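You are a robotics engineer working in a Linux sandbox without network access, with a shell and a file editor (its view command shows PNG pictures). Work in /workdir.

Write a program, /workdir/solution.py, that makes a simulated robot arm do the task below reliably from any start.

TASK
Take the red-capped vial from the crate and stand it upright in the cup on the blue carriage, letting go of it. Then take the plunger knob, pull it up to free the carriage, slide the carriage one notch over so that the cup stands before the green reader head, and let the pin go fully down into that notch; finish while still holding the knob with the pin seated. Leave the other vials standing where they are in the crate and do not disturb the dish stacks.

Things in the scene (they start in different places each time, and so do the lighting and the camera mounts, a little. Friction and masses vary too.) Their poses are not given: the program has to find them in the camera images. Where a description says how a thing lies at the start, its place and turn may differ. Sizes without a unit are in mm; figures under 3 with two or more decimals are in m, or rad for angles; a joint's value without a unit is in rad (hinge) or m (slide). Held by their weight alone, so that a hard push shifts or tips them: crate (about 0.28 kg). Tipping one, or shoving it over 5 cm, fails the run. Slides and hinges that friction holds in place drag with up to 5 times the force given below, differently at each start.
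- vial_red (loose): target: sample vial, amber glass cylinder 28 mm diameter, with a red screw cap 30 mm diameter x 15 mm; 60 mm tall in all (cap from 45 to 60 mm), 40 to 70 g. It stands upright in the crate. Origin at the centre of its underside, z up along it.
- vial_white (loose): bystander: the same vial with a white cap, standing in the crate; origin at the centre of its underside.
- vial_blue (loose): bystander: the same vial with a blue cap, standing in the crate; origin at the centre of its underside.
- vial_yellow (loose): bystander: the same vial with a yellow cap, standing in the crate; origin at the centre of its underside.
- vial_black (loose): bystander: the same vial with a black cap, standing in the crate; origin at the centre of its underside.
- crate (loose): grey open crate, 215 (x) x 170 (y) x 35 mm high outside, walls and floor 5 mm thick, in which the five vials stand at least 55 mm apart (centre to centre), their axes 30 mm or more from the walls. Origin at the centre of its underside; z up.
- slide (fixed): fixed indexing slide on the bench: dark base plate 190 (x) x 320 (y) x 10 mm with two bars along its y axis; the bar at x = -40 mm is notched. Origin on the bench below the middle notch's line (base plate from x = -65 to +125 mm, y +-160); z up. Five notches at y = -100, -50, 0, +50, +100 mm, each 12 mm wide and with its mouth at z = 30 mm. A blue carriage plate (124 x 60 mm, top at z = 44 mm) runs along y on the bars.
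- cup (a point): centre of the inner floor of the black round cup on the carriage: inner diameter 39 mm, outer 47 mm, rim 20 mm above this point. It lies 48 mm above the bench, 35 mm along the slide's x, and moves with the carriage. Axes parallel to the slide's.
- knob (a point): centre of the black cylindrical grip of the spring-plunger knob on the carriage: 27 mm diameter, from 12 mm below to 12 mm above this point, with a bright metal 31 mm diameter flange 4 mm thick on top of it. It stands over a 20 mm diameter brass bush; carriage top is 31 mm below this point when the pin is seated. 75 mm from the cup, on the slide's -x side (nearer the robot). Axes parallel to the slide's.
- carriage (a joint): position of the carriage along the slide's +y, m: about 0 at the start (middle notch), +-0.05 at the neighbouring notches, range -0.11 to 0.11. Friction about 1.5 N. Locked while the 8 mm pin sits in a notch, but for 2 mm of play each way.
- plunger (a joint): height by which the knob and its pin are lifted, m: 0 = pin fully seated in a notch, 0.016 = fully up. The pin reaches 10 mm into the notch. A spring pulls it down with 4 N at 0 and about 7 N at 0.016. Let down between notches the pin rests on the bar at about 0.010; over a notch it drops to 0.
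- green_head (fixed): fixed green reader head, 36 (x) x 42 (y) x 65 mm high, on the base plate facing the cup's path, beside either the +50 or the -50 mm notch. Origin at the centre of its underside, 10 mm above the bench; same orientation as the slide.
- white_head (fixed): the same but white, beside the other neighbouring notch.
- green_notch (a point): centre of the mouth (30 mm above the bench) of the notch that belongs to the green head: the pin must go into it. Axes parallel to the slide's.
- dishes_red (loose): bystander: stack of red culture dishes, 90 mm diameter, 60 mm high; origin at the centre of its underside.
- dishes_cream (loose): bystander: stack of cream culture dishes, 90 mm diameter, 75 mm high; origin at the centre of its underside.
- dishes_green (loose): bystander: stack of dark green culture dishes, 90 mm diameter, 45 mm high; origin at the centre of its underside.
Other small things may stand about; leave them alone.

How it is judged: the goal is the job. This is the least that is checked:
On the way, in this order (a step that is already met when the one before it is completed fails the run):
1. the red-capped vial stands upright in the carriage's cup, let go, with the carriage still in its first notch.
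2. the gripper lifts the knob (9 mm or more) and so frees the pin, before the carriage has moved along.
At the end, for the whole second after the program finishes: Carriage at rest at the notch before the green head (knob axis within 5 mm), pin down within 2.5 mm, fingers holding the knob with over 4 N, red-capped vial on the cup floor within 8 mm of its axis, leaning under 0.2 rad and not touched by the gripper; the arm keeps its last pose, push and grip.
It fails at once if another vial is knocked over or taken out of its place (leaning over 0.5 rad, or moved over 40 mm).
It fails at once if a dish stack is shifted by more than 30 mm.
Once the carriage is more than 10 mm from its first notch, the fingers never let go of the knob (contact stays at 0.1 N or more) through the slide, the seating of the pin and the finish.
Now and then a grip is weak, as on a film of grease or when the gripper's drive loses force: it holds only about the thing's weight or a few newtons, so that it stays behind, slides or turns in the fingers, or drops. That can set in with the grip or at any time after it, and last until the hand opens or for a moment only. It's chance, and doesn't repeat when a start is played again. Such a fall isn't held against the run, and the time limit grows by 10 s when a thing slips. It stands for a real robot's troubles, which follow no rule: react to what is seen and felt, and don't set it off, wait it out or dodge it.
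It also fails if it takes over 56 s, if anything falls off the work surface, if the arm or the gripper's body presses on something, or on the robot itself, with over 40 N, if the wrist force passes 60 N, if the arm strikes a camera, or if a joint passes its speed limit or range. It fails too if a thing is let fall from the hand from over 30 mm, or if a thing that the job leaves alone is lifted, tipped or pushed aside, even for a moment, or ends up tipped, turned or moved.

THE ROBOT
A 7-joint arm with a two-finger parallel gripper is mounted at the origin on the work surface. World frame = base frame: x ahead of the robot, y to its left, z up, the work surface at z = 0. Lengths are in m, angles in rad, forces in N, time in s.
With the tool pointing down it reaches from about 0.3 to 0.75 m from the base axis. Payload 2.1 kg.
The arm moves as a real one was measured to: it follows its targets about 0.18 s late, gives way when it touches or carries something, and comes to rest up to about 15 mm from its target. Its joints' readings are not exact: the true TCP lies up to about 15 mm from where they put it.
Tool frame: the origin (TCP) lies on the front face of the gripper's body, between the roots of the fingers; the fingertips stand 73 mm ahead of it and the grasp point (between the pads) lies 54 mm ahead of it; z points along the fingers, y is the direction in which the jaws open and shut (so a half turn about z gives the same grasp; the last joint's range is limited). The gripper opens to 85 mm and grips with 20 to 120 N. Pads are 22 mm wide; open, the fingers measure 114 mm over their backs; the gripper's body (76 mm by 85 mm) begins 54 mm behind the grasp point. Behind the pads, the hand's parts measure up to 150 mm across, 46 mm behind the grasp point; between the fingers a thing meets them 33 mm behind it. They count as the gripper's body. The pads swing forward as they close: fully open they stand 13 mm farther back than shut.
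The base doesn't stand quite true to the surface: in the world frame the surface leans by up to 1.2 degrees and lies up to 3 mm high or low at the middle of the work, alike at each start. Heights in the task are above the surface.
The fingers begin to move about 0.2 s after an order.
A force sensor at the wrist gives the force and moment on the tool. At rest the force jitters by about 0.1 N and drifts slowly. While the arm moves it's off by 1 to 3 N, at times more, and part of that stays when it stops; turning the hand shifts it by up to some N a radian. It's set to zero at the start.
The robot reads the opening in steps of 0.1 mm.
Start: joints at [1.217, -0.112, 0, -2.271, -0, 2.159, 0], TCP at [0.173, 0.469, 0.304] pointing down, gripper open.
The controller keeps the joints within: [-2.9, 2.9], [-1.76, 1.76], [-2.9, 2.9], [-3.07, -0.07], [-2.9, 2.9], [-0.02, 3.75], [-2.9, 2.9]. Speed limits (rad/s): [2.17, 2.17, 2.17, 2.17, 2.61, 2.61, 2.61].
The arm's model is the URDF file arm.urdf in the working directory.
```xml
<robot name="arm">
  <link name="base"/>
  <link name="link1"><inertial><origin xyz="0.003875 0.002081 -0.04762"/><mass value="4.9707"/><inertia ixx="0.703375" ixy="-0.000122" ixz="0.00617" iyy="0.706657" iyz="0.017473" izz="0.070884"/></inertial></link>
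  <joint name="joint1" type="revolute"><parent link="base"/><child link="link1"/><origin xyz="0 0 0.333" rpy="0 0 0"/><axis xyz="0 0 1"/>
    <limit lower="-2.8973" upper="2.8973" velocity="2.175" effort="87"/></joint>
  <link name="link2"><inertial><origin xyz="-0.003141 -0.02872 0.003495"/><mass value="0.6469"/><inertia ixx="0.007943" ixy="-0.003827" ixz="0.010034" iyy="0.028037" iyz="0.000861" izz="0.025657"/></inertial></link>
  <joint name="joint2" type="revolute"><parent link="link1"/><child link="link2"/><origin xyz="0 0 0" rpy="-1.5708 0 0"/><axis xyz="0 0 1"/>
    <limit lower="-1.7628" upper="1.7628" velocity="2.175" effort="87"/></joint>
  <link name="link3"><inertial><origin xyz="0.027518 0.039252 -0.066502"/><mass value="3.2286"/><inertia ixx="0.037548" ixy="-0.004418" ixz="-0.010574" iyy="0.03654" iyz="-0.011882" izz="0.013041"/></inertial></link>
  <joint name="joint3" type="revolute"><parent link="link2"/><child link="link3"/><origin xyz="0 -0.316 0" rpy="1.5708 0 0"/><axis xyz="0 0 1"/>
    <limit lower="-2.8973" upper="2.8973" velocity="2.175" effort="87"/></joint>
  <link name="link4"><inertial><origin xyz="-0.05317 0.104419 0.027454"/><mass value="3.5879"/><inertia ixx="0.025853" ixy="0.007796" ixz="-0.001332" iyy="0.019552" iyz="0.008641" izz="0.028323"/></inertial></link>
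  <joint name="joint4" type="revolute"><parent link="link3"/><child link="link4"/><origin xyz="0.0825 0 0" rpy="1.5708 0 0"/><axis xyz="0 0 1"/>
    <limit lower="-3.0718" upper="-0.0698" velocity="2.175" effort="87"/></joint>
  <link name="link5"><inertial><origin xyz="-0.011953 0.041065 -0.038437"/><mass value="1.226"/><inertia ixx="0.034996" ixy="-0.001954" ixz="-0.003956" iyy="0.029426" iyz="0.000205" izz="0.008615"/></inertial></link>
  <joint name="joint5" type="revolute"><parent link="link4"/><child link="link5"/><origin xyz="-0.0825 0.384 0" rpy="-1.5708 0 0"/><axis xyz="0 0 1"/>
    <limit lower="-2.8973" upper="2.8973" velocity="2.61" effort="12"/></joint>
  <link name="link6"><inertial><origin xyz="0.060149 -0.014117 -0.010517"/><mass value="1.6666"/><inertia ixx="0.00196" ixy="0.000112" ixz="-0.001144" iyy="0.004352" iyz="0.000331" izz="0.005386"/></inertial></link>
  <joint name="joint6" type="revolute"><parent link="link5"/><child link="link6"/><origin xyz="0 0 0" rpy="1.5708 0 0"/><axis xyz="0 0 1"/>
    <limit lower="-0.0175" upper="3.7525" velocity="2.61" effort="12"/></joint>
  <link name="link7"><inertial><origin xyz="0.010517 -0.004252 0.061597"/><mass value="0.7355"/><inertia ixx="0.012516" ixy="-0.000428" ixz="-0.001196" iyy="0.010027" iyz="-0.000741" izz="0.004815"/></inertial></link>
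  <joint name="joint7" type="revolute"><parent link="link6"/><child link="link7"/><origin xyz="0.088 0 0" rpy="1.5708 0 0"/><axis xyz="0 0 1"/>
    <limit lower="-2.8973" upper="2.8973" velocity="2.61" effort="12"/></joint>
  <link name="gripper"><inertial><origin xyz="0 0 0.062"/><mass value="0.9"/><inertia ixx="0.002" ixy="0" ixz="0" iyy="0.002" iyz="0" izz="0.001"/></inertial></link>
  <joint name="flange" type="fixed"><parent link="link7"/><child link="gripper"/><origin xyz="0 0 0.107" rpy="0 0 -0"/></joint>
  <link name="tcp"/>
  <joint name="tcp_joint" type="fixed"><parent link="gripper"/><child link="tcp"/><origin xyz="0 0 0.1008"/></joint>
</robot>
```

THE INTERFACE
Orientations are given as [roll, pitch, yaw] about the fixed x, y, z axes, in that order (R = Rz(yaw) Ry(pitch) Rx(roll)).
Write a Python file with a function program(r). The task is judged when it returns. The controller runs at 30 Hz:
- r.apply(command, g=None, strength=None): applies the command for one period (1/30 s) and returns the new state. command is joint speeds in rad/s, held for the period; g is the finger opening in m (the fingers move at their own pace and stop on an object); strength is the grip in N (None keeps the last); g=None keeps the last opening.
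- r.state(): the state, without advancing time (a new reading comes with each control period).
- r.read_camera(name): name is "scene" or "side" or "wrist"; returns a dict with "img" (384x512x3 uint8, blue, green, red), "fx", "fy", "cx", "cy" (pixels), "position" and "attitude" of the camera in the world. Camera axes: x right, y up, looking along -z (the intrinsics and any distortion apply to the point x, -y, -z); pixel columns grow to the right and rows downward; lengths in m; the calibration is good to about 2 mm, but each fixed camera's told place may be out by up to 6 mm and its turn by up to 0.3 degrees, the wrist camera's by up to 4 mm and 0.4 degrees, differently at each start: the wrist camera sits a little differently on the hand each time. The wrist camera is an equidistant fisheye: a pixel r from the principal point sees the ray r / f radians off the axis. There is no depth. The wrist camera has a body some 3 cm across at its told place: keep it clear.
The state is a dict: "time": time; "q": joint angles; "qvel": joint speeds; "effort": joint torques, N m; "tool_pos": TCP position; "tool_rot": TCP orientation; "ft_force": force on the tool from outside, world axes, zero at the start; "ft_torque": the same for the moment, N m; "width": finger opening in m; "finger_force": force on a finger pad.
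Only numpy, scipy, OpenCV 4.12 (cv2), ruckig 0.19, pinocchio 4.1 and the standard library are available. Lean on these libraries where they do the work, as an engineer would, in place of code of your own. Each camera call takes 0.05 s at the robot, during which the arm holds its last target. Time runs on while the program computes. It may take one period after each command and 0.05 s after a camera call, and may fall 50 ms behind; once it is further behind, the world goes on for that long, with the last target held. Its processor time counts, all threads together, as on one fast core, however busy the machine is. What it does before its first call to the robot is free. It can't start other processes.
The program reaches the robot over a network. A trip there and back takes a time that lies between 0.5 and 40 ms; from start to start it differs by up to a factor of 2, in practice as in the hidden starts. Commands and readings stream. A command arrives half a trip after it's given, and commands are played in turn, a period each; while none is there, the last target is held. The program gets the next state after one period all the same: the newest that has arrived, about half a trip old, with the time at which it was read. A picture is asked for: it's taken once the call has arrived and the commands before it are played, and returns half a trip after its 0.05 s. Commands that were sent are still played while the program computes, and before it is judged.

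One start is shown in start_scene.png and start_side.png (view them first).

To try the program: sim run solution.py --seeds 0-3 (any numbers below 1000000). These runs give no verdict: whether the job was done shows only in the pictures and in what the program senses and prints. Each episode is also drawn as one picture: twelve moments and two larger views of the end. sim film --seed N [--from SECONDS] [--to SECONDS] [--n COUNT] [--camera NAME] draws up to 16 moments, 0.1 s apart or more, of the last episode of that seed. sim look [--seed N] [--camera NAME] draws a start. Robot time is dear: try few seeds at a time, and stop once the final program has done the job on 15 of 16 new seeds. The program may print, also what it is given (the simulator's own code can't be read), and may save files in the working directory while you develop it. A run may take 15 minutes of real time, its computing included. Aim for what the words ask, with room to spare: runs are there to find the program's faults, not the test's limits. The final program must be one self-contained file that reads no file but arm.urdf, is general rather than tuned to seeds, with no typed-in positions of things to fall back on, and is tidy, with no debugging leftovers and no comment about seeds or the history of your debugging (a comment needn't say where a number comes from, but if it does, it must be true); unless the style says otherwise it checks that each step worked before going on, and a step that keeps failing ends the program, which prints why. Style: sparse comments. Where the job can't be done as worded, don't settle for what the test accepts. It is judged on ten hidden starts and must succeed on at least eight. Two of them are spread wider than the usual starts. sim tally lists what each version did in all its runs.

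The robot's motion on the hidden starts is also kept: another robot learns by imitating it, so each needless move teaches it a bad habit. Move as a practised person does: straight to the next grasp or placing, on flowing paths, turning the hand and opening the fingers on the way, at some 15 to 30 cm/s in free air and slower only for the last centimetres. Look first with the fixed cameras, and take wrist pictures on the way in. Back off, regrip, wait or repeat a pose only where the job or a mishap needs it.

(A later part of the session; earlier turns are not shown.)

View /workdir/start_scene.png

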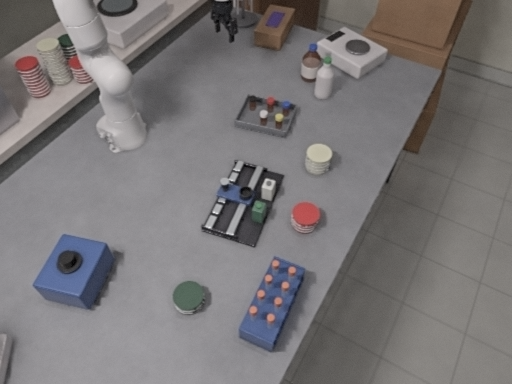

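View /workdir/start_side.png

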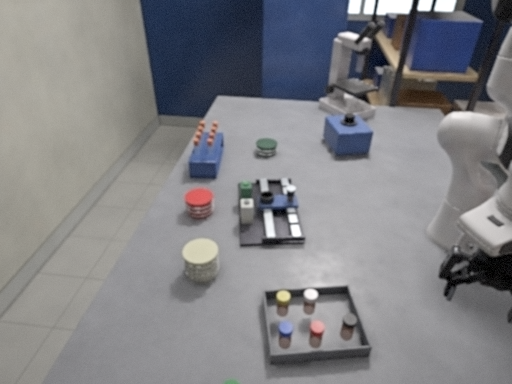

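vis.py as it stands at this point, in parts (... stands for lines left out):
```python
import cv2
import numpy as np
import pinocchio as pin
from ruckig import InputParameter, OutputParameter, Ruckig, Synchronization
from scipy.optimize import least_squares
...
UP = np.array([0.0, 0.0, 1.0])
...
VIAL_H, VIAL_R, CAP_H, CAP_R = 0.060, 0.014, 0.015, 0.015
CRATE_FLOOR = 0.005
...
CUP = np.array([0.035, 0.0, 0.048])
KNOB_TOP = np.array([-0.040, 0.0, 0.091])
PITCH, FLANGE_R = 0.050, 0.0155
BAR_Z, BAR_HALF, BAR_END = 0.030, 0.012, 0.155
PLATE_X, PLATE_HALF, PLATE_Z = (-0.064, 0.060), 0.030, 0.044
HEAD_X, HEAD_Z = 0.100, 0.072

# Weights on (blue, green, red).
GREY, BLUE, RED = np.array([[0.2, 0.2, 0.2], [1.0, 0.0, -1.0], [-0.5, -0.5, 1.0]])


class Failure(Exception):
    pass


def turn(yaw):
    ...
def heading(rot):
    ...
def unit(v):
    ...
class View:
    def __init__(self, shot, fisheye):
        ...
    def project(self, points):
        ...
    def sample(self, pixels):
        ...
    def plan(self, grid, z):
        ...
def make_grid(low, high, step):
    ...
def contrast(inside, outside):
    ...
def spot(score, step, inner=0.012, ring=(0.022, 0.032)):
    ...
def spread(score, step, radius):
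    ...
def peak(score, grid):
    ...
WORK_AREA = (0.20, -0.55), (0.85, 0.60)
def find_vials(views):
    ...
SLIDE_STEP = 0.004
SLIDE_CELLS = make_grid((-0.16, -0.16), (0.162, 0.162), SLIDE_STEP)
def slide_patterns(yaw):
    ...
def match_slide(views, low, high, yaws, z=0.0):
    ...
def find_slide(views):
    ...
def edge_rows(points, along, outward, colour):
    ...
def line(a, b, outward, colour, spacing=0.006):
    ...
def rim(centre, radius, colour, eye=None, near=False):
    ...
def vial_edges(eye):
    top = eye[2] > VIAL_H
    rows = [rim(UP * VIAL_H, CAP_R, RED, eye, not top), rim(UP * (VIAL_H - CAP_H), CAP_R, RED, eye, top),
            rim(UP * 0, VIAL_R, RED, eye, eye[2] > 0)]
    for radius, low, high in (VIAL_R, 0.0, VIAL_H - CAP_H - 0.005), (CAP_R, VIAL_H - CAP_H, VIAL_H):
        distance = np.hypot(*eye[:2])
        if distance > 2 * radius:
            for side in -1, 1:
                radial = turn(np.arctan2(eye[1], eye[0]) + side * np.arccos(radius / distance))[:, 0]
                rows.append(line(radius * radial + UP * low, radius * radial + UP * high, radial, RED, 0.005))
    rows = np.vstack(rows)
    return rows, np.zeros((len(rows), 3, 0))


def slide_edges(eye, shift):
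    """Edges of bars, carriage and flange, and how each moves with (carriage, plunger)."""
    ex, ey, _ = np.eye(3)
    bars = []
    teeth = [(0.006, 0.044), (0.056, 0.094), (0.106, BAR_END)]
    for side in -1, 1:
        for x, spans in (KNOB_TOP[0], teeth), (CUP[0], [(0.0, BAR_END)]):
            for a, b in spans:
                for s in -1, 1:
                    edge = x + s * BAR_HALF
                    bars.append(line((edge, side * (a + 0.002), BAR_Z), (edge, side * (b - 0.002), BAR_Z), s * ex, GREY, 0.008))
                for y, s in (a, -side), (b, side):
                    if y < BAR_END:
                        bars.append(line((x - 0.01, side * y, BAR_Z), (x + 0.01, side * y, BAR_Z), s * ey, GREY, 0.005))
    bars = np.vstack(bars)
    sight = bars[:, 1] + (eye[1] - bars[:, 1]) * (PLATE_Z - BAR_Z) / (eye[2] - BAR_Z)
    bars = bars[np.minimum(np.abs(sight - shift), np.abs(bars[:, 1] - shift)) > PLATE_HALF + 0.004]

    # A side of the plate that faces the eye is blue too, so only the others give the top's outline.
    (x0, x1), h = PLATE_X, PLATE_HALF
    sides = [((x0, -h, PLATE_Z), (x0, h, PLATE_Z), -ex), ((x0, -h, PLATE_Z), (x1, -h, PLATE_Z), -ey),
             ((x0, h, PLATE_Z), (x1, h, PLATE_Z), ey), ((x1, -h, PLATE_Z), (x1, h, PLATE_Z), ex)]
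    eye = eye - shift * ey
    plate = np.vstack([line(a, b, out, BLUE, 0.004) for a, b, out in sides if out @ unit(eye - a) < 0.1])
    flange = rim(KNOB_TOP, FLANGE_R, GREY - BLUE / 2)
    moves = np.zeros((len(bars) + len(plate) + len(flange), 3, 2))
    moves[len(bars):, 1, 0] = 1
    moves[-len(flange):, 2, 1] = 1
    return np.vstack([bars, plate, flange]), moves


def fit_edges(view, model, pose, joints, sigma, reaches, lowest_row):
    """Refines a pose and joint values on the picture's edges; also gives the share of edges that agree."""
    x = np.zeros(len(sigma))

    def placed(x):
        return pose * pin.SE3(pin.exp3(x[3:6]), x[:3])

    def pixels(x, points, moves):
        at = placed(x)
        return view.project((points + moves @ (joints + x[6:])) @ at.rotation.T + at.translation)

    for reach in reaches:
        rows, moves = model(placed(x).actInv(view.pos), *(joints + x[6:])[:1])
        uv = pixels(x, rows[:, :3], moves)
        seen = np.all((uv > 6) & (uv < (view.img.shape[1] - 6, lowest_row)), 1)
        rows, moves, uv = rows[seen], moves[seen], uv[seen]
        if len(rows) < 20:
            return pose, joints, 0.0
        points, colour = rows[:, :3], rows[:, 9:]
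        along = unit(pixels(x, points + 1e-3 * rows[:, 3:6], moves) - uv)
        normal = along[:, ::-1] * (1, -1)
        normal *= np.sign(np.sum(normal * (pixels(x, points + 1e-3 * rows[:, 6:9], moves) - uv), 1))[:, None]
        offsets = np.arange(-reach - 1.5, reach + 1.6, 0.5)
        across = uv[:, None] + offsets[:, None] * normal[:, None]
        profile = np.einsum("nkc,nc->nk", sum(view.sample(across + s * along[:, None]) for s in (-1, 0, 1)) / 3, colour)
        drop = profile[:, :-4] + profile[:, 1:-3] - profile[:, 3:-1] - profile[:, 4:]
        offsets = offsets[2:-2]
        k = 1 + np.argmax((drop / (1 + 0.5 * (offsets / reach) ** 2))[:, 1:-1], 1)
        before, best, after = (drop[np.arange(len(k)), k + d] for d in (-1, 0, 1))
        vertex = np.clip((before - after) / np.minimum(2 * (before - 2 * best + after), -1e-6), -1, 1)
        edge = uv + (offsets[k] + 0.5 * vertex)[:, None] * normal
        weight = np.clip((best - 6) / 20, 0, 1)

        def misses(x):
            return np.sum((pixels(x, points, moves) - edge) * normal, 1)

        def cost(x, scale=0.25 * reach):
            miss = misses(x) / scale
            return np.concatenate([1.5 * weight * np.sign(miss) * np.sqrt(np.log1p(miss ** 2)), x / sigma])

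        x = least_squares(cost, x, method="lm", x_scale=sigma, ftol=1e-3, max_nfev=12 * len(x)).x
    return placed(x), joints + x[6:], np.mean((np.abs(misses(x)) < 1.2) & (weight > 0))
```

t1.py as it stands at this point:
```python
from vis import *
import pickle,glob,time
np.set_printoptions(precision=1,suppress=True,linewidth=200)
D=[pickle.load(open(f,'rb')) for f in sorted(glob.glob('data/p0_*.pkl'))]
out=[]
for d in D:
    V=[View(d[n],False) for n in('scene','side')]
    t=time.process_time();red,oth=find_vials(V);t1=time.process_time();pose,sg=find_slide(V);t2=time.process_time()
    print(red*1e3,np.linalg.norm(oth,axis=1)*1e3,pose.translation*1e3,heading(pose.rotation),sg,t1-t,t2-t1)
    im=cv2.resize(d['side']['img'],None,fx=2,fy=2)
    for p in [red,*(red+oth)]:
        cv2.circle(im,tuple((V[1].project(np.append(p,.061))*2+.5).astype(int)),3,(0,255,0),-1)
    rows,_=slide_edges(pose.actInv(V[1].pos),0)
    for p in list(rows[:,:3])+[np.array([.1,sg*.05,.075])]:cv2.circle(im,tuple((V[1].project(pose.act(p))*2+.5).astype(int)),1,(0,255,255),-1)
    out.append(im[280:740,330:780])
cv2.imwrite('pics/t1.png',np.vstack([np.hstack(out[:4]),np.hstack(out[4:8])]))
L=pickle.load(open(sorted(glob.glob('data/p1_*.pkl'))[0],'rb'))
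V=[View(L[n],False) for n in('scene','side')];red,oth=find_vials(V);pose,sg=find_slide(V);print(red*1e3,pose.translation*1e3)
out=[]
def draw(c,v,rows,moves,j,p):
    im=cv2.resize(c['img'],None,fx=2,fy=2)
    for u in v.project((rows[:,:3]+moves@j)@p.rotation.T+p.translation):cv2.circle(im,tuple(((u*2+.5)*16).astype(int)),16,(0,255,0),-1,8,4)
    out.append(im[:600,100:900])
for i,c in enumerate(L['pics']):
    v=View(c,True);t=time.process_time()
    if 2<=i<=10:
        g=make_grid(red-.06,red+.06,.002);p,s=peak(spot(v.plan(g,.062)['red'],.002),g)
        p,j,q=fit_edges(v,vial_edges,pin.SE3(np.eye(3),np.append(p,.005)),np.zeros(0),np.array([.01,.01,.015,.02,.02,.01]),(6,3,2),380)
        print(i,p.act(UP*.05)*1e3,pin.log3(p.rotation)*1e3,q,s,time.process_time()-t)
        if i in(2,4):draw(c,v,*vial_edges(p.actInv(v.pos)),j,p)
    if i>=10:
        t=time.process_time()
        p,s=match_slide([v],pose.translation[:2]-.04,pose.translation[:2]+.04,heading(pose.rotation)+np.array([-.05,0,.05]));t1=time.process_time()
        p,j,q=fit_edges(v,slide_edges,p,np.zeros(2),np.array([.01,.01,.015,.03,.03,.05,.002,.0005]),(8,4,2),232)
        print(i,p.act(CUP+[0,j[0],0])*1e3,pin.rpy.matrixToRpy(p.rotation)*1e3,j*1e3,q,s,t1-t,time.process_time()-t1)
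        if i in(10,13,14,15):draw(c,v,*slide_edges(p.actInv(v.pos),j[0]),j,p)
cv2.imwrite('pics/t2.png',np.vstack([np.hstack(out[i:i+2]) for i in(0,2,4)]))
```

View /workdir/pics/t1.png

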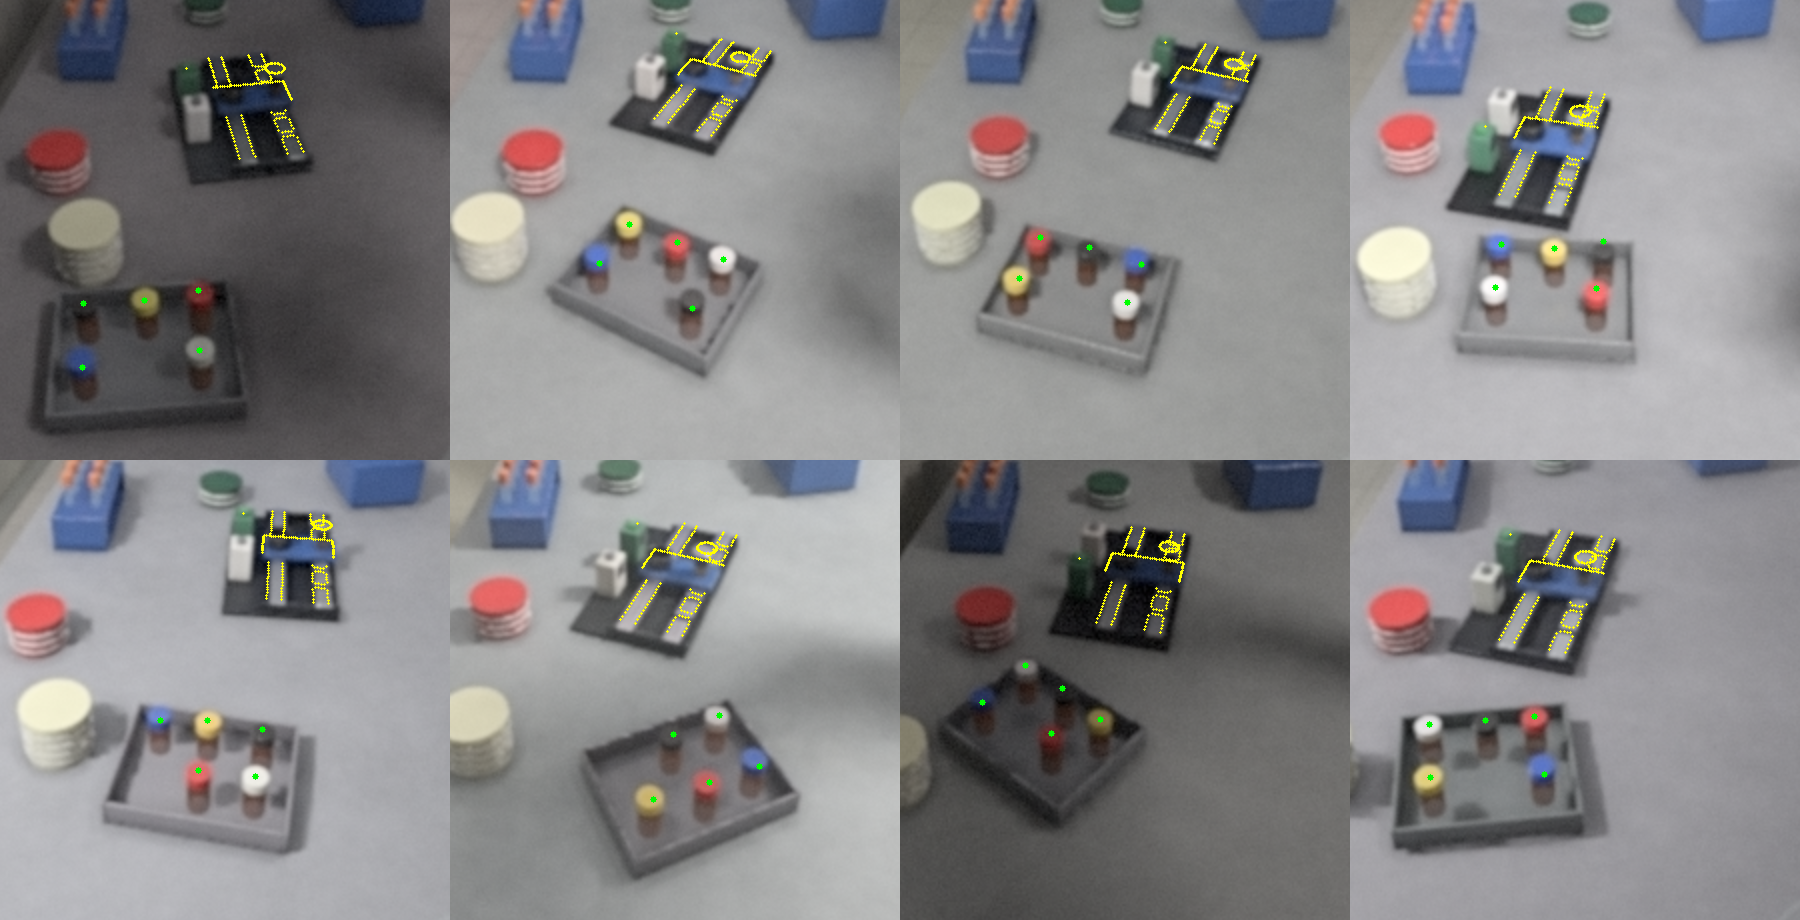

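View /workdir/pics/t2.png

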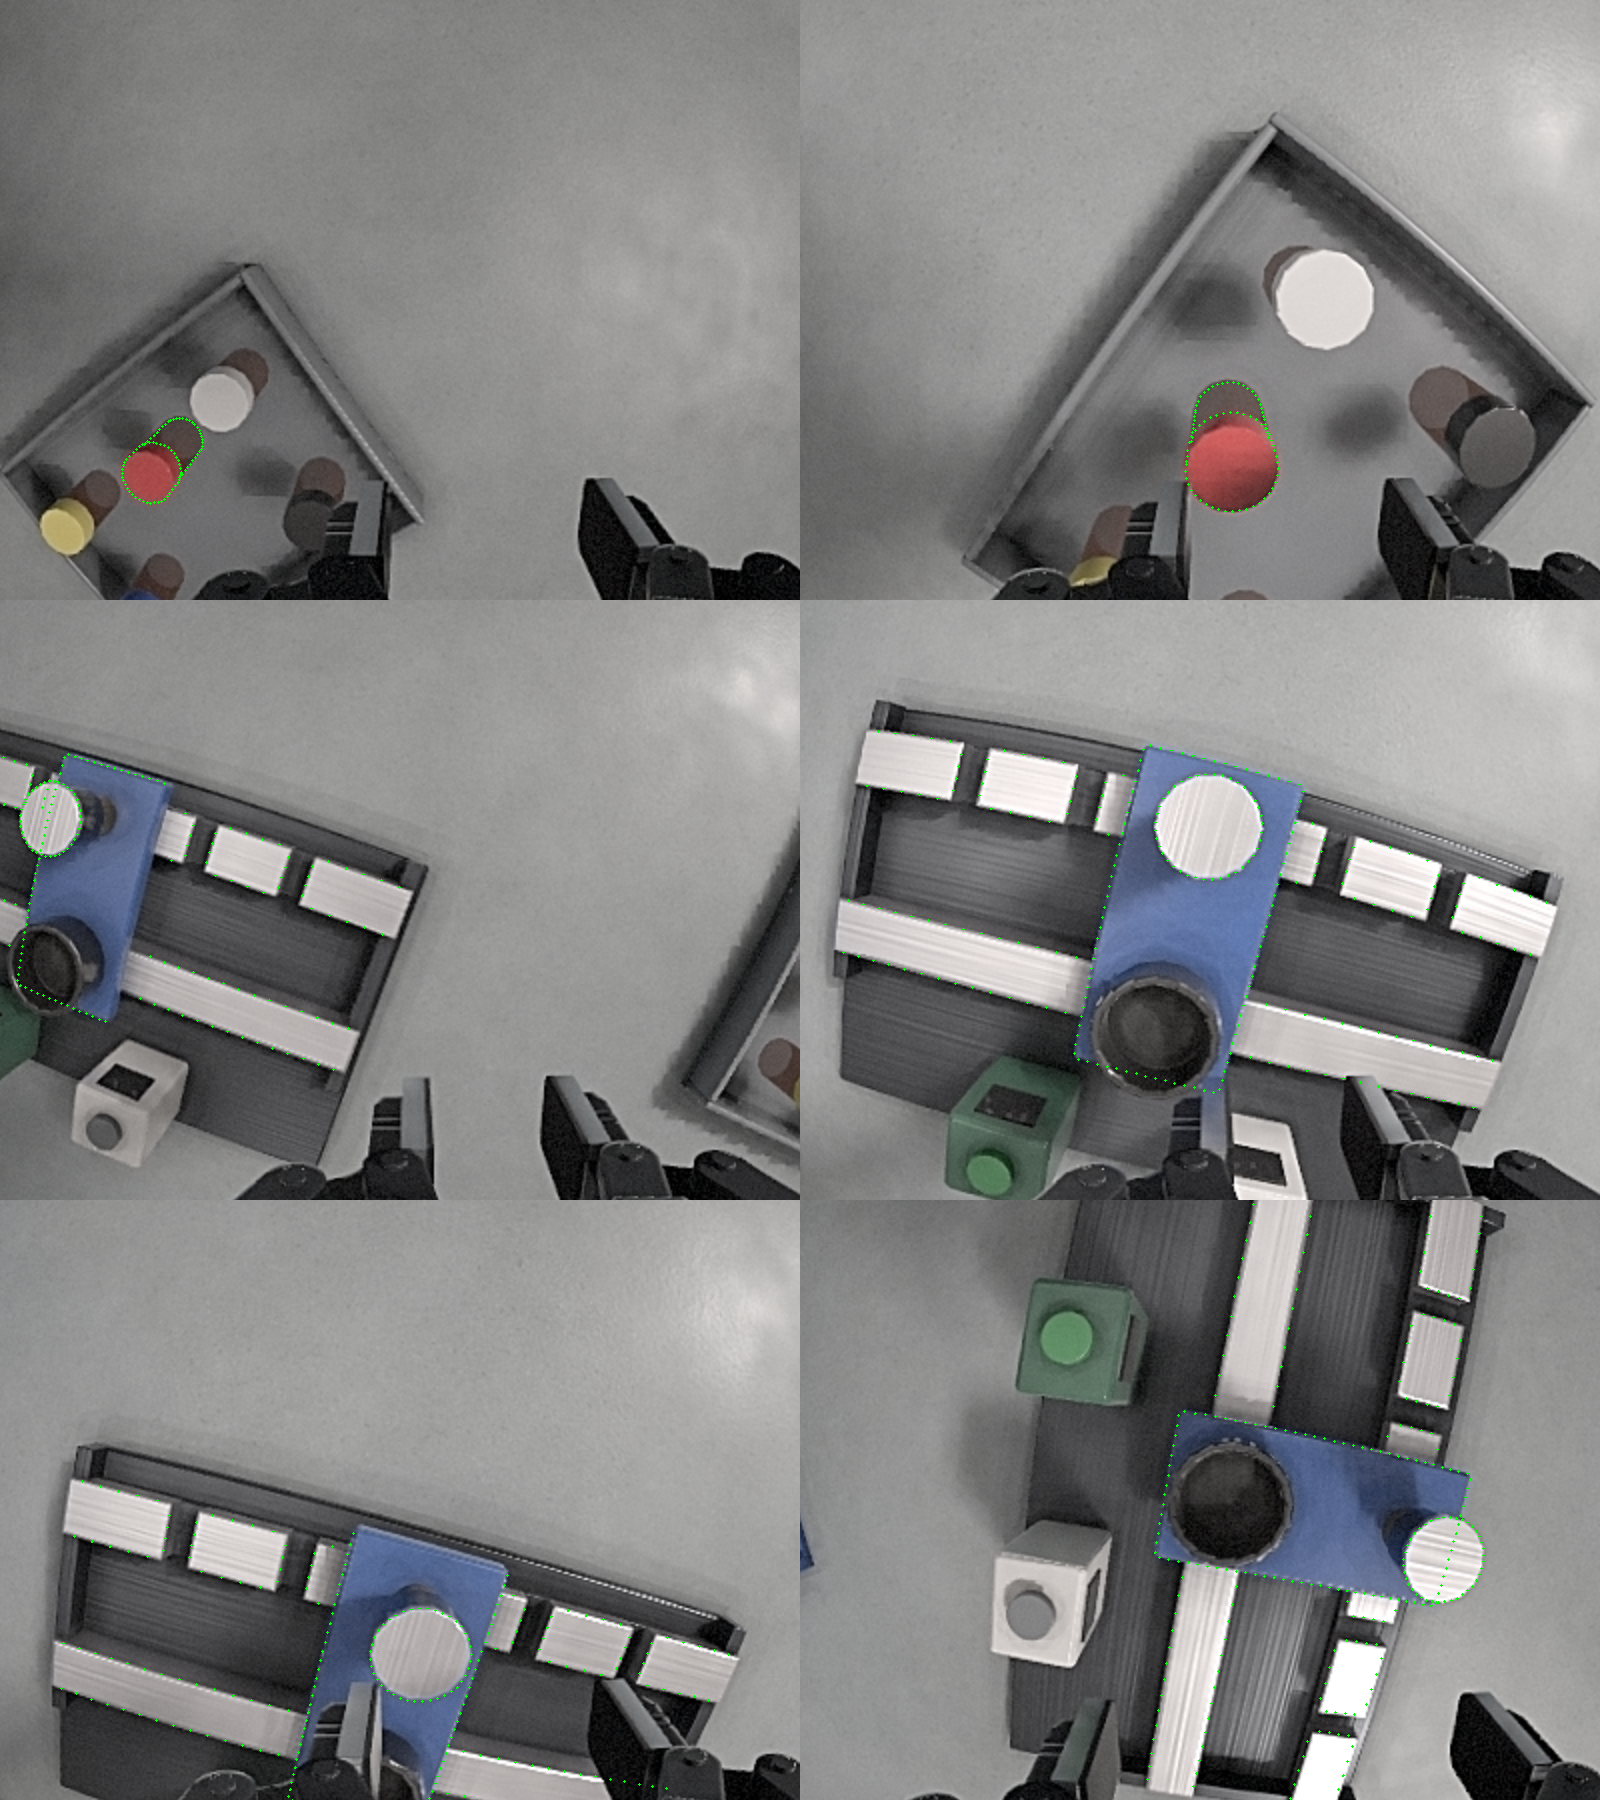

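```bash
cd /workdir; cat > t2.py <<'E'
from vis import *
import pickle,glob
L=pickle.load(open(sorted(glob.glob('data/p1_*.pkl'))[0],'rb'))
rows=[]
for i in (3,4,7,9):
    c=L['pics'][i];v=View(c,True);u=v.project(np.array([.527,.217,.045])).astype(int)
    im=c['img'][u[1]-45:u[1]+45,u[0]-40:u[0]+40].astype('f4')
    f=[im,cv2.merge([(im@RED*2+30).astype('f4')]*3),cv2.merge([im[...,1]*1.5]*3)]
    rows.append(np.vstack([cv2.resize(np.clip(x,0,255).astype('u1'),None,fx=5,fy=5,interpolation=0) for x in f]))
cv2.imwrite('pics/t2.png',np.hstack(rows))
E
python3 t2.py
```

View /workdir/pics/t2.png

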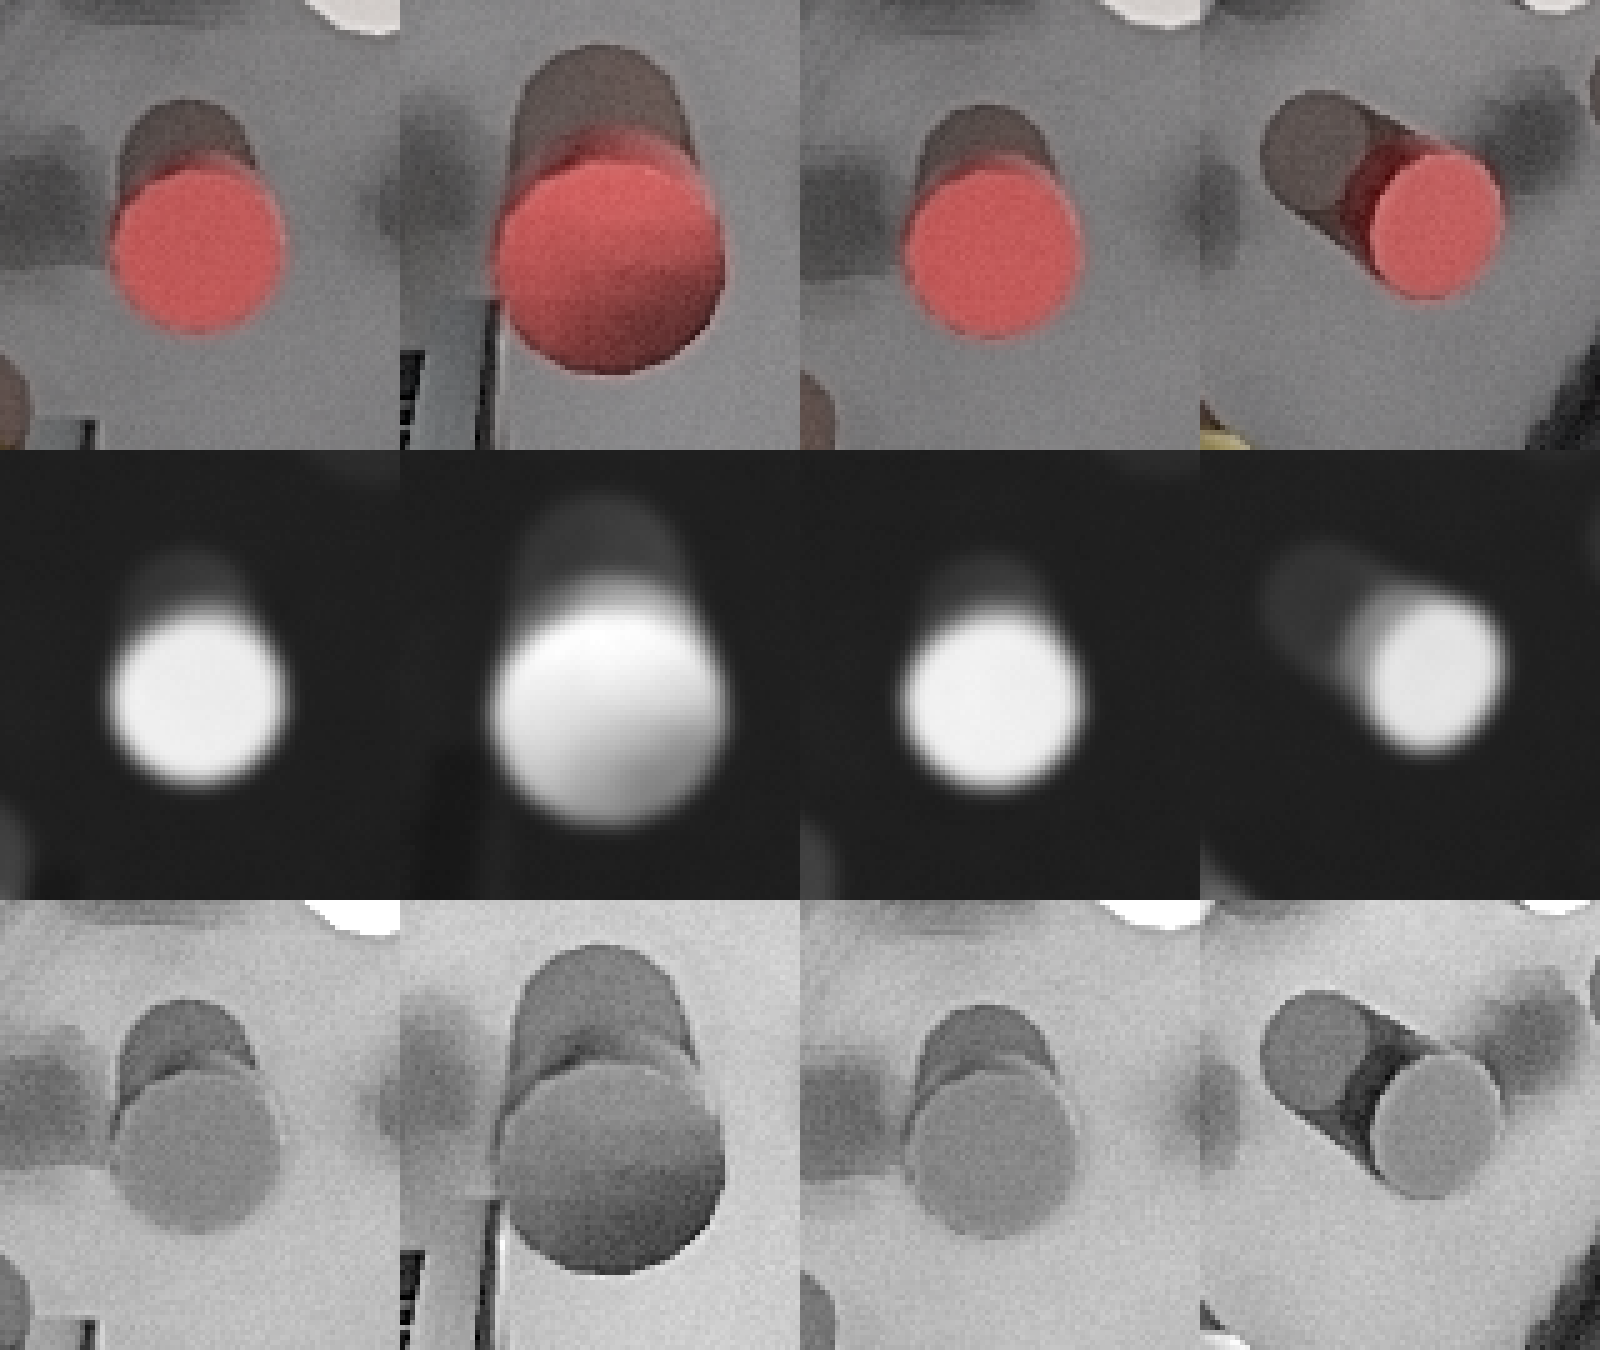

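```bash
cd /workdir; python3 - <<'E'
s=open('vis.py').read()
s=s.replace("[[0.2, 0.2, 0.2], [1.0","[[0.114, 0.587, 0.299], [1.0")
s=s.replace('''    top = eye[2] > VIAL_H
    rows = [rim(UP * VIAL_H, CAP_R, RED, eye, not top), rim(UP * (VIAL_H - CAP_H), CAP_R, RED, eye, top),
            rim(UP * 0, VIAL_R, RED, eye, eye[2] > 0)]
''','''    above = eye[2] > VIAL_H
    rows = [rim(UP * VIAL_H, CAP_R, RED, None if above else eye, True),
            rim(UP * (VIAL_H - CAP_H), CAP_R, RED, eye, above), rim(UP * 0, VIAL_R, RED, eye, eye[2] > 0)]
''')
s=s.replace("sigma, reaches, lowest_row):","sigma, reaches, lowest_row, sharp=0):")
s=s.replace("    for reach in reaches:\n","    for i, reach in enumerate(reaches):\n        by_light = i >= len(reaches) - sharp\n")
s=s.replace("points, colour = rows[:, :3], rows[:, 9:]","points, colour = rows[:, :3], np.where(by_light, GREY, rows[:, 9:])")
s=s.replace("        offsets = offsets[2:-2]\n","        drop, offsets = np.abs(drop) if by_light else drop, offsets[2:-2]\n")
s=s.replace("GREY - BLUE / 2","GREY - BLUE / 4")
open('vis.py','w').write(s)
s=open('t1.py').read()
s=s.replace("(6,3,2),380)","(6,3,2,1.5),380,2)").replace(".02,.02,.01]",".012,.012,.01]")
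open('t1.py','w').write(s)
E
python3 t1.py | tail -17
```

```text
[513.5 221. ] [ 496. -210.    0.]
2 [531.7 218.   53.2] [-24.1 -17.   -0. ] 0.88 0.9173324108123779 0.015762551999999985
3 [525.9 215.1  55.6] [-31.9 -22.1   0. ] 0.8854166666666666 0.9928122162818909 0.01771210699999992
4 [526.2 216.9  51.8] [-27.  -11.3  -0. ] 0.9183673469387755 0.9875036478042603 0.01659778299999992
5 [526.3 216.9  51.5] [-26.   -9.8  -0. ] 0.9387755102040817 0.988414466381073 0.017608036000000382
6 [526.4 216.9  51.5] [-27.2  -9.9  -0. ] 0.9591836734693877 0.9879074096679688 0.01759909000000004
7 [526.6 215.   54. ] [-32.6 -17.    0. ] 0.8775510204081632 0.9949444532394409 0.020045250999999986
8 [525.8 214.6  54.6] [-28.  -16.2   0. ] 0.8865979381443299 0.9960349798202515 0.018474945999999992
9 [522.6 214.8  50.6] [-28.7 -12.7  -0. ] 0.94 0.9687362313270569 0.015321402999999734
10 [518.3 213.1  50.2] [-24.7 -11.6   0. ] 0.92 0.9125562310218811 0.016331828999999853
10 [ 544.7 -230.2   58.2] [ -24.6  -20.7 -271.9] [-0.1  0.2] 0.8538812785388128 0.583050012588501 0.010016262999999803 0.02024425700000032
11 [ 540.7 -231.8   55.9] [ -26.3  -16.  -271.8] [-0.7 -1.3] 0.9610894941634242 0.5517271161079407 0.010219752000000248 0.023686289999999666
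12 [ 539.5 -232.5   55.3] [ -28.9  -16.6 -272.7] [-0.8 -1.6] 0.9653846153846154 0.5521041750907898 0.010413328999999916 0.024721192999999975
13 [ 539.7 -230.8   55.4] [ -30.9  -14.9 -270.7] [-0.9 -2.3] 0.9957081545064378 0.4919447898864746 0.010540713000000146 0.025193173999999985
14 [ 539.9 -228.7   54.5] [ -32.9   -7.2 -269.7] [-1.1 -0.1] 1.0 0.42364659905433655 0.010709861000000043 0.017601640999999724
15 [ 536.7 -231.5   55.8] [ -37.8  -33.9 -271.8] [-1.2 -1.2] 0.943127962085308 0.5894798040390015 0.010575569999999868 0.02449858599999999
16 [ 538.8 -233.    56.7] [ -28.7  -22.1 -273.1] [-0.7 -0.4] 0.963963963963964 0.4973967969417572 0.010180882000000224 0.024479646000000077
```

```bash
cd /workdir; cat > mot.py <<'E'


# ---------------------------------------------------------------- arm

DT = 1 / 30
# The "hand" frame lies midway between the fingertips, z up the fingers towards the wrist.
HAND = pin.SE3(np.diag([1.0, -1.0, -1.0]), UP * 0.072)
LAGS = (0.05, 0.12)
GAIN_P, GAIN_I = 0.8, 4.5
TRIM_LIMIT = np.array([0.025, 0.025, 0.025, 0.08, 0.08, 0.08])
FAST, BRISK, SLOW = 0.27, 0.12, 0.035


def as_pose(x):
    return pin.SE3(pin.rpy.rpyToMatrix(np.array(x[3:])), np.array(x[:3]))


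def as_vector(pose):
    return np.concatenate([pose.translation, pin.rpy.matrixToRpy(pose.rotation)])


def offset(point):
    return pin.SE3(np.eye(3), np.array(point, float))


def gap(a, b):
    return np.concatenate([a.translation - b.translation, pin.log3(a.rotation @ b.rotation.T)])


class Arm:
    """Follows a jerk-limited reference whose height is timed apart from its other coordinates."""

    def __init__(self, robot):
        self.model = pin.buildModelFromUrdf("arm.urdf")
        self.data = self.model.createData()
        self.tcp = self.model.getFrameId("tcp")
        self.robot = robot
        self.state = robot.state()
        self.command = np.array(self.state["q"])
        self.posture = self.command.copy()
        self.opening, self.strength = None, None
        self.watch = None
        self.trim = np.zeros(6)
        self.trimmed = np.ones(6)
        self.otg, self.plan, self.out = Ruckig(6, DT), InputParameter(6), OutputParameter(6)
        self.plan.per_dof_synchronization = [Synchronization.No if i == 2 else Synchronization.Time for i in range(6)]
        self.plan.max_velocity = [FAST, FAST, FAST, 0.9, 0.9, 1.2]
        self.plan.max_acceleration = [0.7, 0.7, 0.8, 2.5, 2.5, 3.0]
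        self.plan.max_jerk = [4.0, 4.0, 6.0, 15.0, 15.0, 15.0]
        self.stop()
        self.mount = self.pose.actInv(self.camera_pose(View(robot.read_camera("wrist"), True)))

    @staticmethod
    def camera_pose(view):
        return pin.SE3(view.rot, view.pos)

    @property
    def pose(self):
        return as_pose([*self.state["tool_pos"], *self.state["tool_rot"]]) * HAND

    @property
    def force(self):
        return np.array(self.state["ft_force"])

    @property
    def reference(self):
        return np.array(self.plan.current_position)

    @property
    def to_go(self):
        return np.array(self.plan.target_position) - self.reference

    @property
    def miss(self):
        return np.array(self.plan.target_position[:3]) - self.pose.translation

    def look(self):
        """A wrist picture and the hand's pose when it was taken."""
        view = View(self.robot.read_camera("wrist"), True)
        return view, self.camera_pose(view) * self.mount.inverse()

    def stop(self):
        here = as_vector(self.pose)
        self.plan.current_position = self.plan.target_position = list(here)
        self.plan.current_velocity = self.plan.current_acceleration = [0.0] * 6
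        self.expected = np.array([here, here])

    def aim(self, pose, speed=FAST):
        """Sets the goal for everything but the height."""
        goal = as_vector(pose)
        goal[2] = self.plan.target_position[2]
        goal[5] = self.reference[5] + (goal[5] - self.reference[5] + np.pi) % (2 * np.pi) - np.pi
        self.plan.target_position = list(goal)
        share = np.maximum(np.abs(unit(self.to_go[:2])), 0.3)
        self.plan.max_velocity = [*(speed * share), *self.plan.max_velocity[2:]]

    def climb(self, z, speed):
        goal, limits = self.plan.target_position, self.plan.max_velocity
        goal[2], limits[2] = z, speed
        self.plan.target_position, self.plan.max_velocity = goal, limits

    def solve(self, pose, q):
        for _ in range(3):
            jacobian = pin.computeFrameJacobian(self.model, self.data, q, self.tcp, pin.LOCAL_WORLD_ALIGNED)
            pin.framesForwardKinematics(self.model, self.data, q)
            error = gap(pose * HAND.inverse(), self.data.oMf[self.tcp])
            ease = 0.01 * (self.posture - q) * [0, 0, 1, 0, 0, 0, 0]
            q = q + ease + jacobian.T @ np.linalg.solve(jacobian @ jacobian.T + 1e-4 * np.eye(6), error - jacobian @ ease)
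        return np.clip(q, self.model.lowerPositionLimit + 0.06, self.model.upperPositionLimit - 0.06)

    def step(self):
        # Joint friction leaves the arm short of its target; the trim works that off.
        error = gap(as_pose(self.expected[1]), self.pose)
        self.trim = np.clip(self.trim + GAIN_I * DT * error * self.trimmed, -TRIM_LIMIT, TRIM_LIMIT)
        self.otg.update(self.plan, self.out)
        self.out.pass_to_input(self.plan)
        push, wanted = self.trim + GAIN_P * error * self.trimmed, as_pose(self.reference)
        target = pin.SE3(pin.exp3(push[3:]) @ wanted.rotation, wanted.translation + push[:3])
        speed = (self.solve(target, self.command) - self.command) / DT
        speed /= max(1.0, np.max(np.abs(speed) / (0.7 * self.model.velocityLimit)))
        self.command = self.command + speed * DT
        before = self.state["time"]
        self.state = self.robot.apply(speed, self.opening, self.strength)
        elapsed = self.state["time"] - before
        source = self.reference
        for stage, lag in zip(self.expected, LAGS):
            stage += (source - stage) * elapsed / (elapsed + lag)
            source = stage
        if self.watch:
            self.watch()

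    def until(self, done, limit=6.0):
        for _ in range(int(limit / DT)):
            if done():
                return True
            self.step()
        return bool(done())

    def pause(self, seconds):
        self.until(lambda: False, seconds)

    def within(self, distance):
        self.until(lambda: np.linalg.norm(self.to_go[:2]) < distance)

    def lined_up(self, tolerance):
        return np.linalg.norm(self.miss[:2]) < tolerance and np.abs(self.to_go[3:]).max() < 0.03

    def grip(self, strength):
        """Closes the fingers and returns the width at which they stop."""
        self.opening, self.strength = 0.0, strength
        widths = []

        def closed():
            widths.append(self.state["width"])
            return len(widths) > 12 and widths[-4] - widths[-1] < 0.0003 and widths[-1] < widths[0] - 0.002

        self.until(closed, 1.8)
        return self.state["width"]

    def release(self, opening):
        self.opening = opening
        return self.until(lambda: self.state["width"] > opening - 0.012, 1.5)


# ---------------------------------------------------------------- the job

VIAL_DEPTH, KNOB_DEPTH = 0.023, 0.030
FINGER_ROW = 232


def grasp_yaw(others, opening, ending):
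    """The turn that keeps the open fingers clear of the other vials with the least twisting."""
    yaws = np.arange(-1.2, 1.6, 0.05)
    size = (0.014, opening / 2 + 0.016)
    room = [np.linalg.norm(np.maximum(np.abs(others @ turn(y)[:2, :2]) - size, 0), axis=1).min() - CAP_R for y in yaws]
    return yaws[np.argmax(np.minimum(room, 0.022) - 0.004 * np.abs(yaws - ending))]


def facing(pose, yaw):
    return pose * pin.SE3(turn(yaw - heading(pose.rotation)), np.zeros(3))


class Job:
    def __init__(self, robot):
        self.arm = Arm(robot)
        views = [View(robot.read_camera(name), False) for name in ("scene", "side")]
        red, self.others = find_vials(views)
        self.vial = offset([*red, CRATE_FLOOR])
        self.slide, self.side = find_slide(views)
        self.joints = np.zeros(2)
        self.slide_seen = False

    def fit_vial(self, view, guess, sigma, reaches):
        pose, _, share = fit_edges(view, vial_edges, guess, np.zeros(0), np.array(sigma), reaches, 378, 2)
        print('vial', self.arm.state['time'], as_vector(pose * offset(UP*.05)) * 1e3, share)
        return pose, share

    def see_vial(self, search):
        view, _ = self.arm.look()
        guess = self.vial.copy()
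        if search:
            cap = guess.act(UP * (VIAL_H - 0.004))
            grid = make_grid(cap[:2] - 0.06, cap[:2] + 0.06, 0.002)
            place, _ = peak(spot(view.plan(grid, cap[2])["red"], 0.002), grid)
            guess = offset([*(place - cap[:2]), 0]) * guess
        pose, share = self.fit_vial(view, guess, [0.01, 0.01, 0.01, 0.015, 0.015, 0.01], (7, 3, 2, 1.5))
        if share > 0.6:
            self.vial = pose
        return share > 0.6

    def see_slide(self, view, loose=(0.002, 0.0005)):
        guess = self.slide
        if not self.slide_seen:
            place = guess.translation[:2]
            guess, _ = match_slide([view], place - 0.04, place + 0.04, heading(guess.rotation) + np.array([-0.05, 0, 0.05]))
        sigma = np.array([0.01, 0.01, 0.015, 0.03, 0.03, 0.05, *loose])
        pose, joints, share = fit_edges(view, slide_edges, guess, self.joints, sigma, (8, 4, 2), FINGER_ROW)
        print('slide', self.arm.state['time'], as_vector(pose) * 1e3, joints * 1e3, share)
        if share > 0.6:
            self.slide, self.joints, self.slide_seen = pose, joints, True
        return share > 0.6

    def on_carriage(self, point):
        return self.slide * offset(point + [0, self.joints[0], 0])

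    def pick_vial(self):
        arm = self.arm
        arm.opening = 0.054
        yaw = grasp_yaw(self.others, arm.opening, heading(self.slide.rotation))

        def head_for(clearance, speed):
            grasp = facing(self.vial, yaw) * offset(UP * (VIAL_H - VIAL_DEPTH))
            arm.aim(grasp)
            arm.climb(grasp.translation[2] + clearance, speed)

        head_for(0.075, 0.07)
        arm.within(0.08)
        seen = self.see_vial(True)
        head_for(0.05, 0.09)
        arm.within(0.004)
        seen = self.see_vial(not seen)
        head_for(VIAL_DEPTH + 0.008, 0.09)
        arm.until(lambda: arm.lined_up(0.003), 1.5)
        head_for(0, 0.07)
        arm.until(lambda: abs(arm.miss[2]) < 0.004, 2)
        print('grip', arm.grip(40), arm.miss * 1e3)
        self.held = arm.pose.actInv(facing(self.vial, yaw))
        print('held', as_vector(self.held) * 1e3)

    def see_held(self, view, hand):
        pose, share = self.fit_vial(view, hand * self.held, [0.004, 0.004, 0.004, 0.02, 0.02, 0.01], (7, 3, 2, 1.5))
        print('held', as_vector(hand.actInv(pose)) * 1e3)
        if share > 0.5:
            self.held = hand.actInv(pose)

    def place_vial(self):
        arm = self.arm

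        def head_for(clearance, speed):
            goal = self.on_carriage(CUP) * self.held.inverse()
            arm.aim(goal)
            arm.climb(goal.translation[2] + clearance, speed)

        start = arm.reference[2]
        arm.climb(start + 0.11, 0.2)
        arm.until(lambda: arm.reference[2] > start + 0.06)
        head_for(0.07, 0.2)
        arm.within(0.2)
        self.see_held(*arm.look())
        arm.within(0.09)
        self.see_slide(arm.look()[0])
        head_for(0.055, 0.06)
        arm.within(0.004)
        view, hand = arm.look()
        self.see_slide(view)
        self.see_held(view, hand)
        head_for(0.028, 0.08)
        arm.until(lambda: arm.lined_up(0.002), 1.5)
        head_for(-0.008, 0.06)
        arm.until(lambda: arm.miss[2] > -0.030)
        base = arm.force[2]
        head_for(-0.008, SLOW)
        print('touch', arm.until(lambda: arm.force[2] - base > 3, 2), arm.miss * 1e3)
        arm.stop()
        arm.release(0.06)

    def take_knob(self):
        arm = self.arm
        view, _ = arm.look()
        self.see_slide(view)
        pose, share = self.fit_vial(view, self.on_carriage(CUP), [0.004, 0.004, 0.004, 0.02, 0.02, 0.01], (7, 3, 2, 1.5))
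        print('in cup', as_vector(self.on_carriage(CUP).actInv(pose)) * 1e3)
        grasp = self.on_carriage(KNOB_TOP - UP * KNOB_DEPTH)
        arm.aim(grasp)
        arm.climb(grasp.translation[2], 0.04)
        arm.until(lambda: np.linalg.norm(arm.miss) < 0.004, 3)
        arm.trimmed = np.array([0, 0, 1, 0, 0, 0])
        print('grip', arm.grip(60), arm.miss * 1e3, arm.force)
        arm.stop()
        self.see_slide(arm.look()[0], (0.002, 0.004))
        start, base = arm.pose, arm.force
        arm.climb(start.translation[2] + 0.024, SLOW)
        print(arm.until(lambda: base[2] - arm.force[2] > 11, 2), gap(arm.pose, start) * 1e3, arm.force - base)
        self.joints[1] = 0.016
        arm.stop()
        arm.trimmed = np.array([0, 1, 1, 1, 1, 1])
        travel = self.side * PITCH - self.joints[0]
        goal = offset(self.slide.rotation[:, 1] * travel) * arm.pose
        arm.aim(goal, 0.07)
        arm.climb(goal.translation[2] - 0.0015, 0.005)
        arm.until(lambda: np.linalg.norm(arm.miss[:2]) < 0.001, 2.5)
        self.joints[0] += travel
        self.see_slide(arm.look()[0], (0.004, 0.004))
        base = arm.force
        arm.climb(arm.reference[2] - 0.022, SLOW)
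        print(arm.until(lambda: arm.force[2] > 3, 2), gap(arm.pose, start) * 1e3, arm.force)
        arm.stop()
        self.joints[1] = 0
        arm.pause(0.5)
        self.see_slide(arm.look()[0], (0.004, 0.004))


def program(r):
    job = Job(r)
    job.pick_vial()
    job.place_vial()
    job.take_knob()
E
cat > foot.py <<'E'

import pickle as _pk, time as _tm, os as _os
np.set_printoptions(precision=1, suppress=True, linewidth=200)
_program = program
class _R:
    def __init__(s, r): s.r = r; s.log = []; s.pics = []; s.arm=None
    def state(s): return s.r.state()
    def apply(s, c, g=None, strength=None):
        st = s.r.apply(c, g, strength); a=_ARM[0]
        s.log.append(dict(st, ref=a.reference, goal=np.array(a.plan.target_position), exp=a.expected[1].copy(), trim=a.trim.copy(), hand=as_vector(as_pose([*st["tool_pos"], *st["tool_rot"]]) * HAND), g=g, cmd=np.array(c))); return st
    def read_camera(s, n):
        c = s.r.read_camera(n); s.pics.append(dict(c, name=n, k=len(s.log))); return c
_ARM=[]
_init=Arm.__init__
def _i(self,r): _ARM[:]=[self]; _init(self,r)
Arm.__init__=_i
def program(r):
    w = _R(r)
    try: _program(w)
    finally:
        tag='%04d'%(abs(w.pics[1]['position'][0])*1e7%1e4)
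        print('log',tag); _pk.dump(dict(log=w.log, pics=w.pics), open('data/r_%s.pkl' % tag, 'wb'))
E
cat > show.py <<'E'
import pickle,sys,cv2,numpy as np
np.set_printoptions(precision=1,suppress=True,linewidth=220)
L=pickle.load(open(f'data/r_{sys.argv[1]}.pkl','rb'))
a,b,n=(map(float,sys.argv[2:5]) if len(sys.argv)>2 else (0,0,1))
ks={p['k'] for p in L['pics']}
f=lambda v:' '.join('%6.1f'%x for x in v)
for k,s in enumerate(L['log']):
    if a<=s['time']<=b and (k%int(n)==0): print('%5.2f'%s['time'],f(s['hand'][:3]*1e3),'|err',f((s['exp']-s['hand'])*1e3),'|trim',f(s['trim'][:3]*1e3),'|F',f(s['ft_force']),'|',f([s['width']*1e3,s['finger_force']]))
im=[p['img'] for p in L['pics'][1:]]
while len(im)%4: im.append(im[0]*0)
cv2.imwrite('pics/w.png',np.vstack([np.hstack(im[i:i+4]) for i in range(0,len(im),4)]))
E
cat vis.py mot.py foot.py > dev.py; sim run dev.py --seeds 1
```

```text
seed 1: ran (16.08 s, 0.08 s of it while the program computed)
  peaks (forces smoothed over 0.04 s; joint_speed as a share of its limit): {'wrist_N': 46.09, 'joint_speed': 0.29}
  printed:
    vial 1.7417 [553.6 315.3  45.8 -20.5 -12.    0.1] 0.71
    vial 2.4083 [554.  312.8  51.1 -21.4 -15.    0.2] 0.9591836734693877
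    grip 0.028665 [-3.1  0.1 -2.9]
    held [ -3.5   0.7 -39.8  -3.6  12.4   1.8]
    vial 5.975 [542.4 117.4 181.   -3.2  -6.2 263.7] 0.9278350515463918
    held [ -3.   -0.6 -34.5   7.6   6.8   1.7]
    slide 6.4417 [ 521.2 -139.     6.1  -32.5    6.4  287.1] [0.9 0.5] 0.7911111111111111
    slide 6.975 [ 518.2 -139.3    4.7  -26.7   -8.   288.3] [ 0.9 -1.6] 0.9576923076923077
    vial 6.975 [543.  -98.7 164.8  -9.3  13.8 279.8] 0.8247422680412371
    held [ -3.5  -0.9 -34.6   1.8  17.4   1.7]
    touch True [-1.1 -2.5 -5.8]
    slide 9.075 [ 517.5 -138.     4.7  -31.6   -9.5  289.6] [ 1.  -2.9] 0.9409282700421941
    vial 9.075 [ 553.  -123.6  100.6  -35.2    2.9  289.2] 0.9489795918367347
    in cup [ 3.4 -0.5 -2.5 -3.6 12.4 -0. ]
    grip 0.028035 [ 8.5 -2.2 -0.8] [-5.4 -0.4  4.9]
    slide 10.575 [ 516.8 -134.7    6.5  -26.4  -21.5  293.8] [ 0.8 -2.9] 0.918918918918919
    True [  0.4   0.1   4.4  -1.7 -17.6   0.1] [  4.3  -0.6 -11.1]
    slide 13.7417 [ 517.3 -136.6    6.9  -31.3  -19.6  291.4] [-50.  16.] 0.6585365853658537
    True [  1.8  -6.1   1.8   8.2 -18.4  -0.3] [-11.1  43.8   3.5]
    slide 14.7083 [ 516.4 -135.2    6.3  -29.   -14.9  292. ] [-50.   0.] 0.6792452830188679
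    log 2079
seed 1 drawn, picture: /workdir/pics/film_11_1.png
1 run
```

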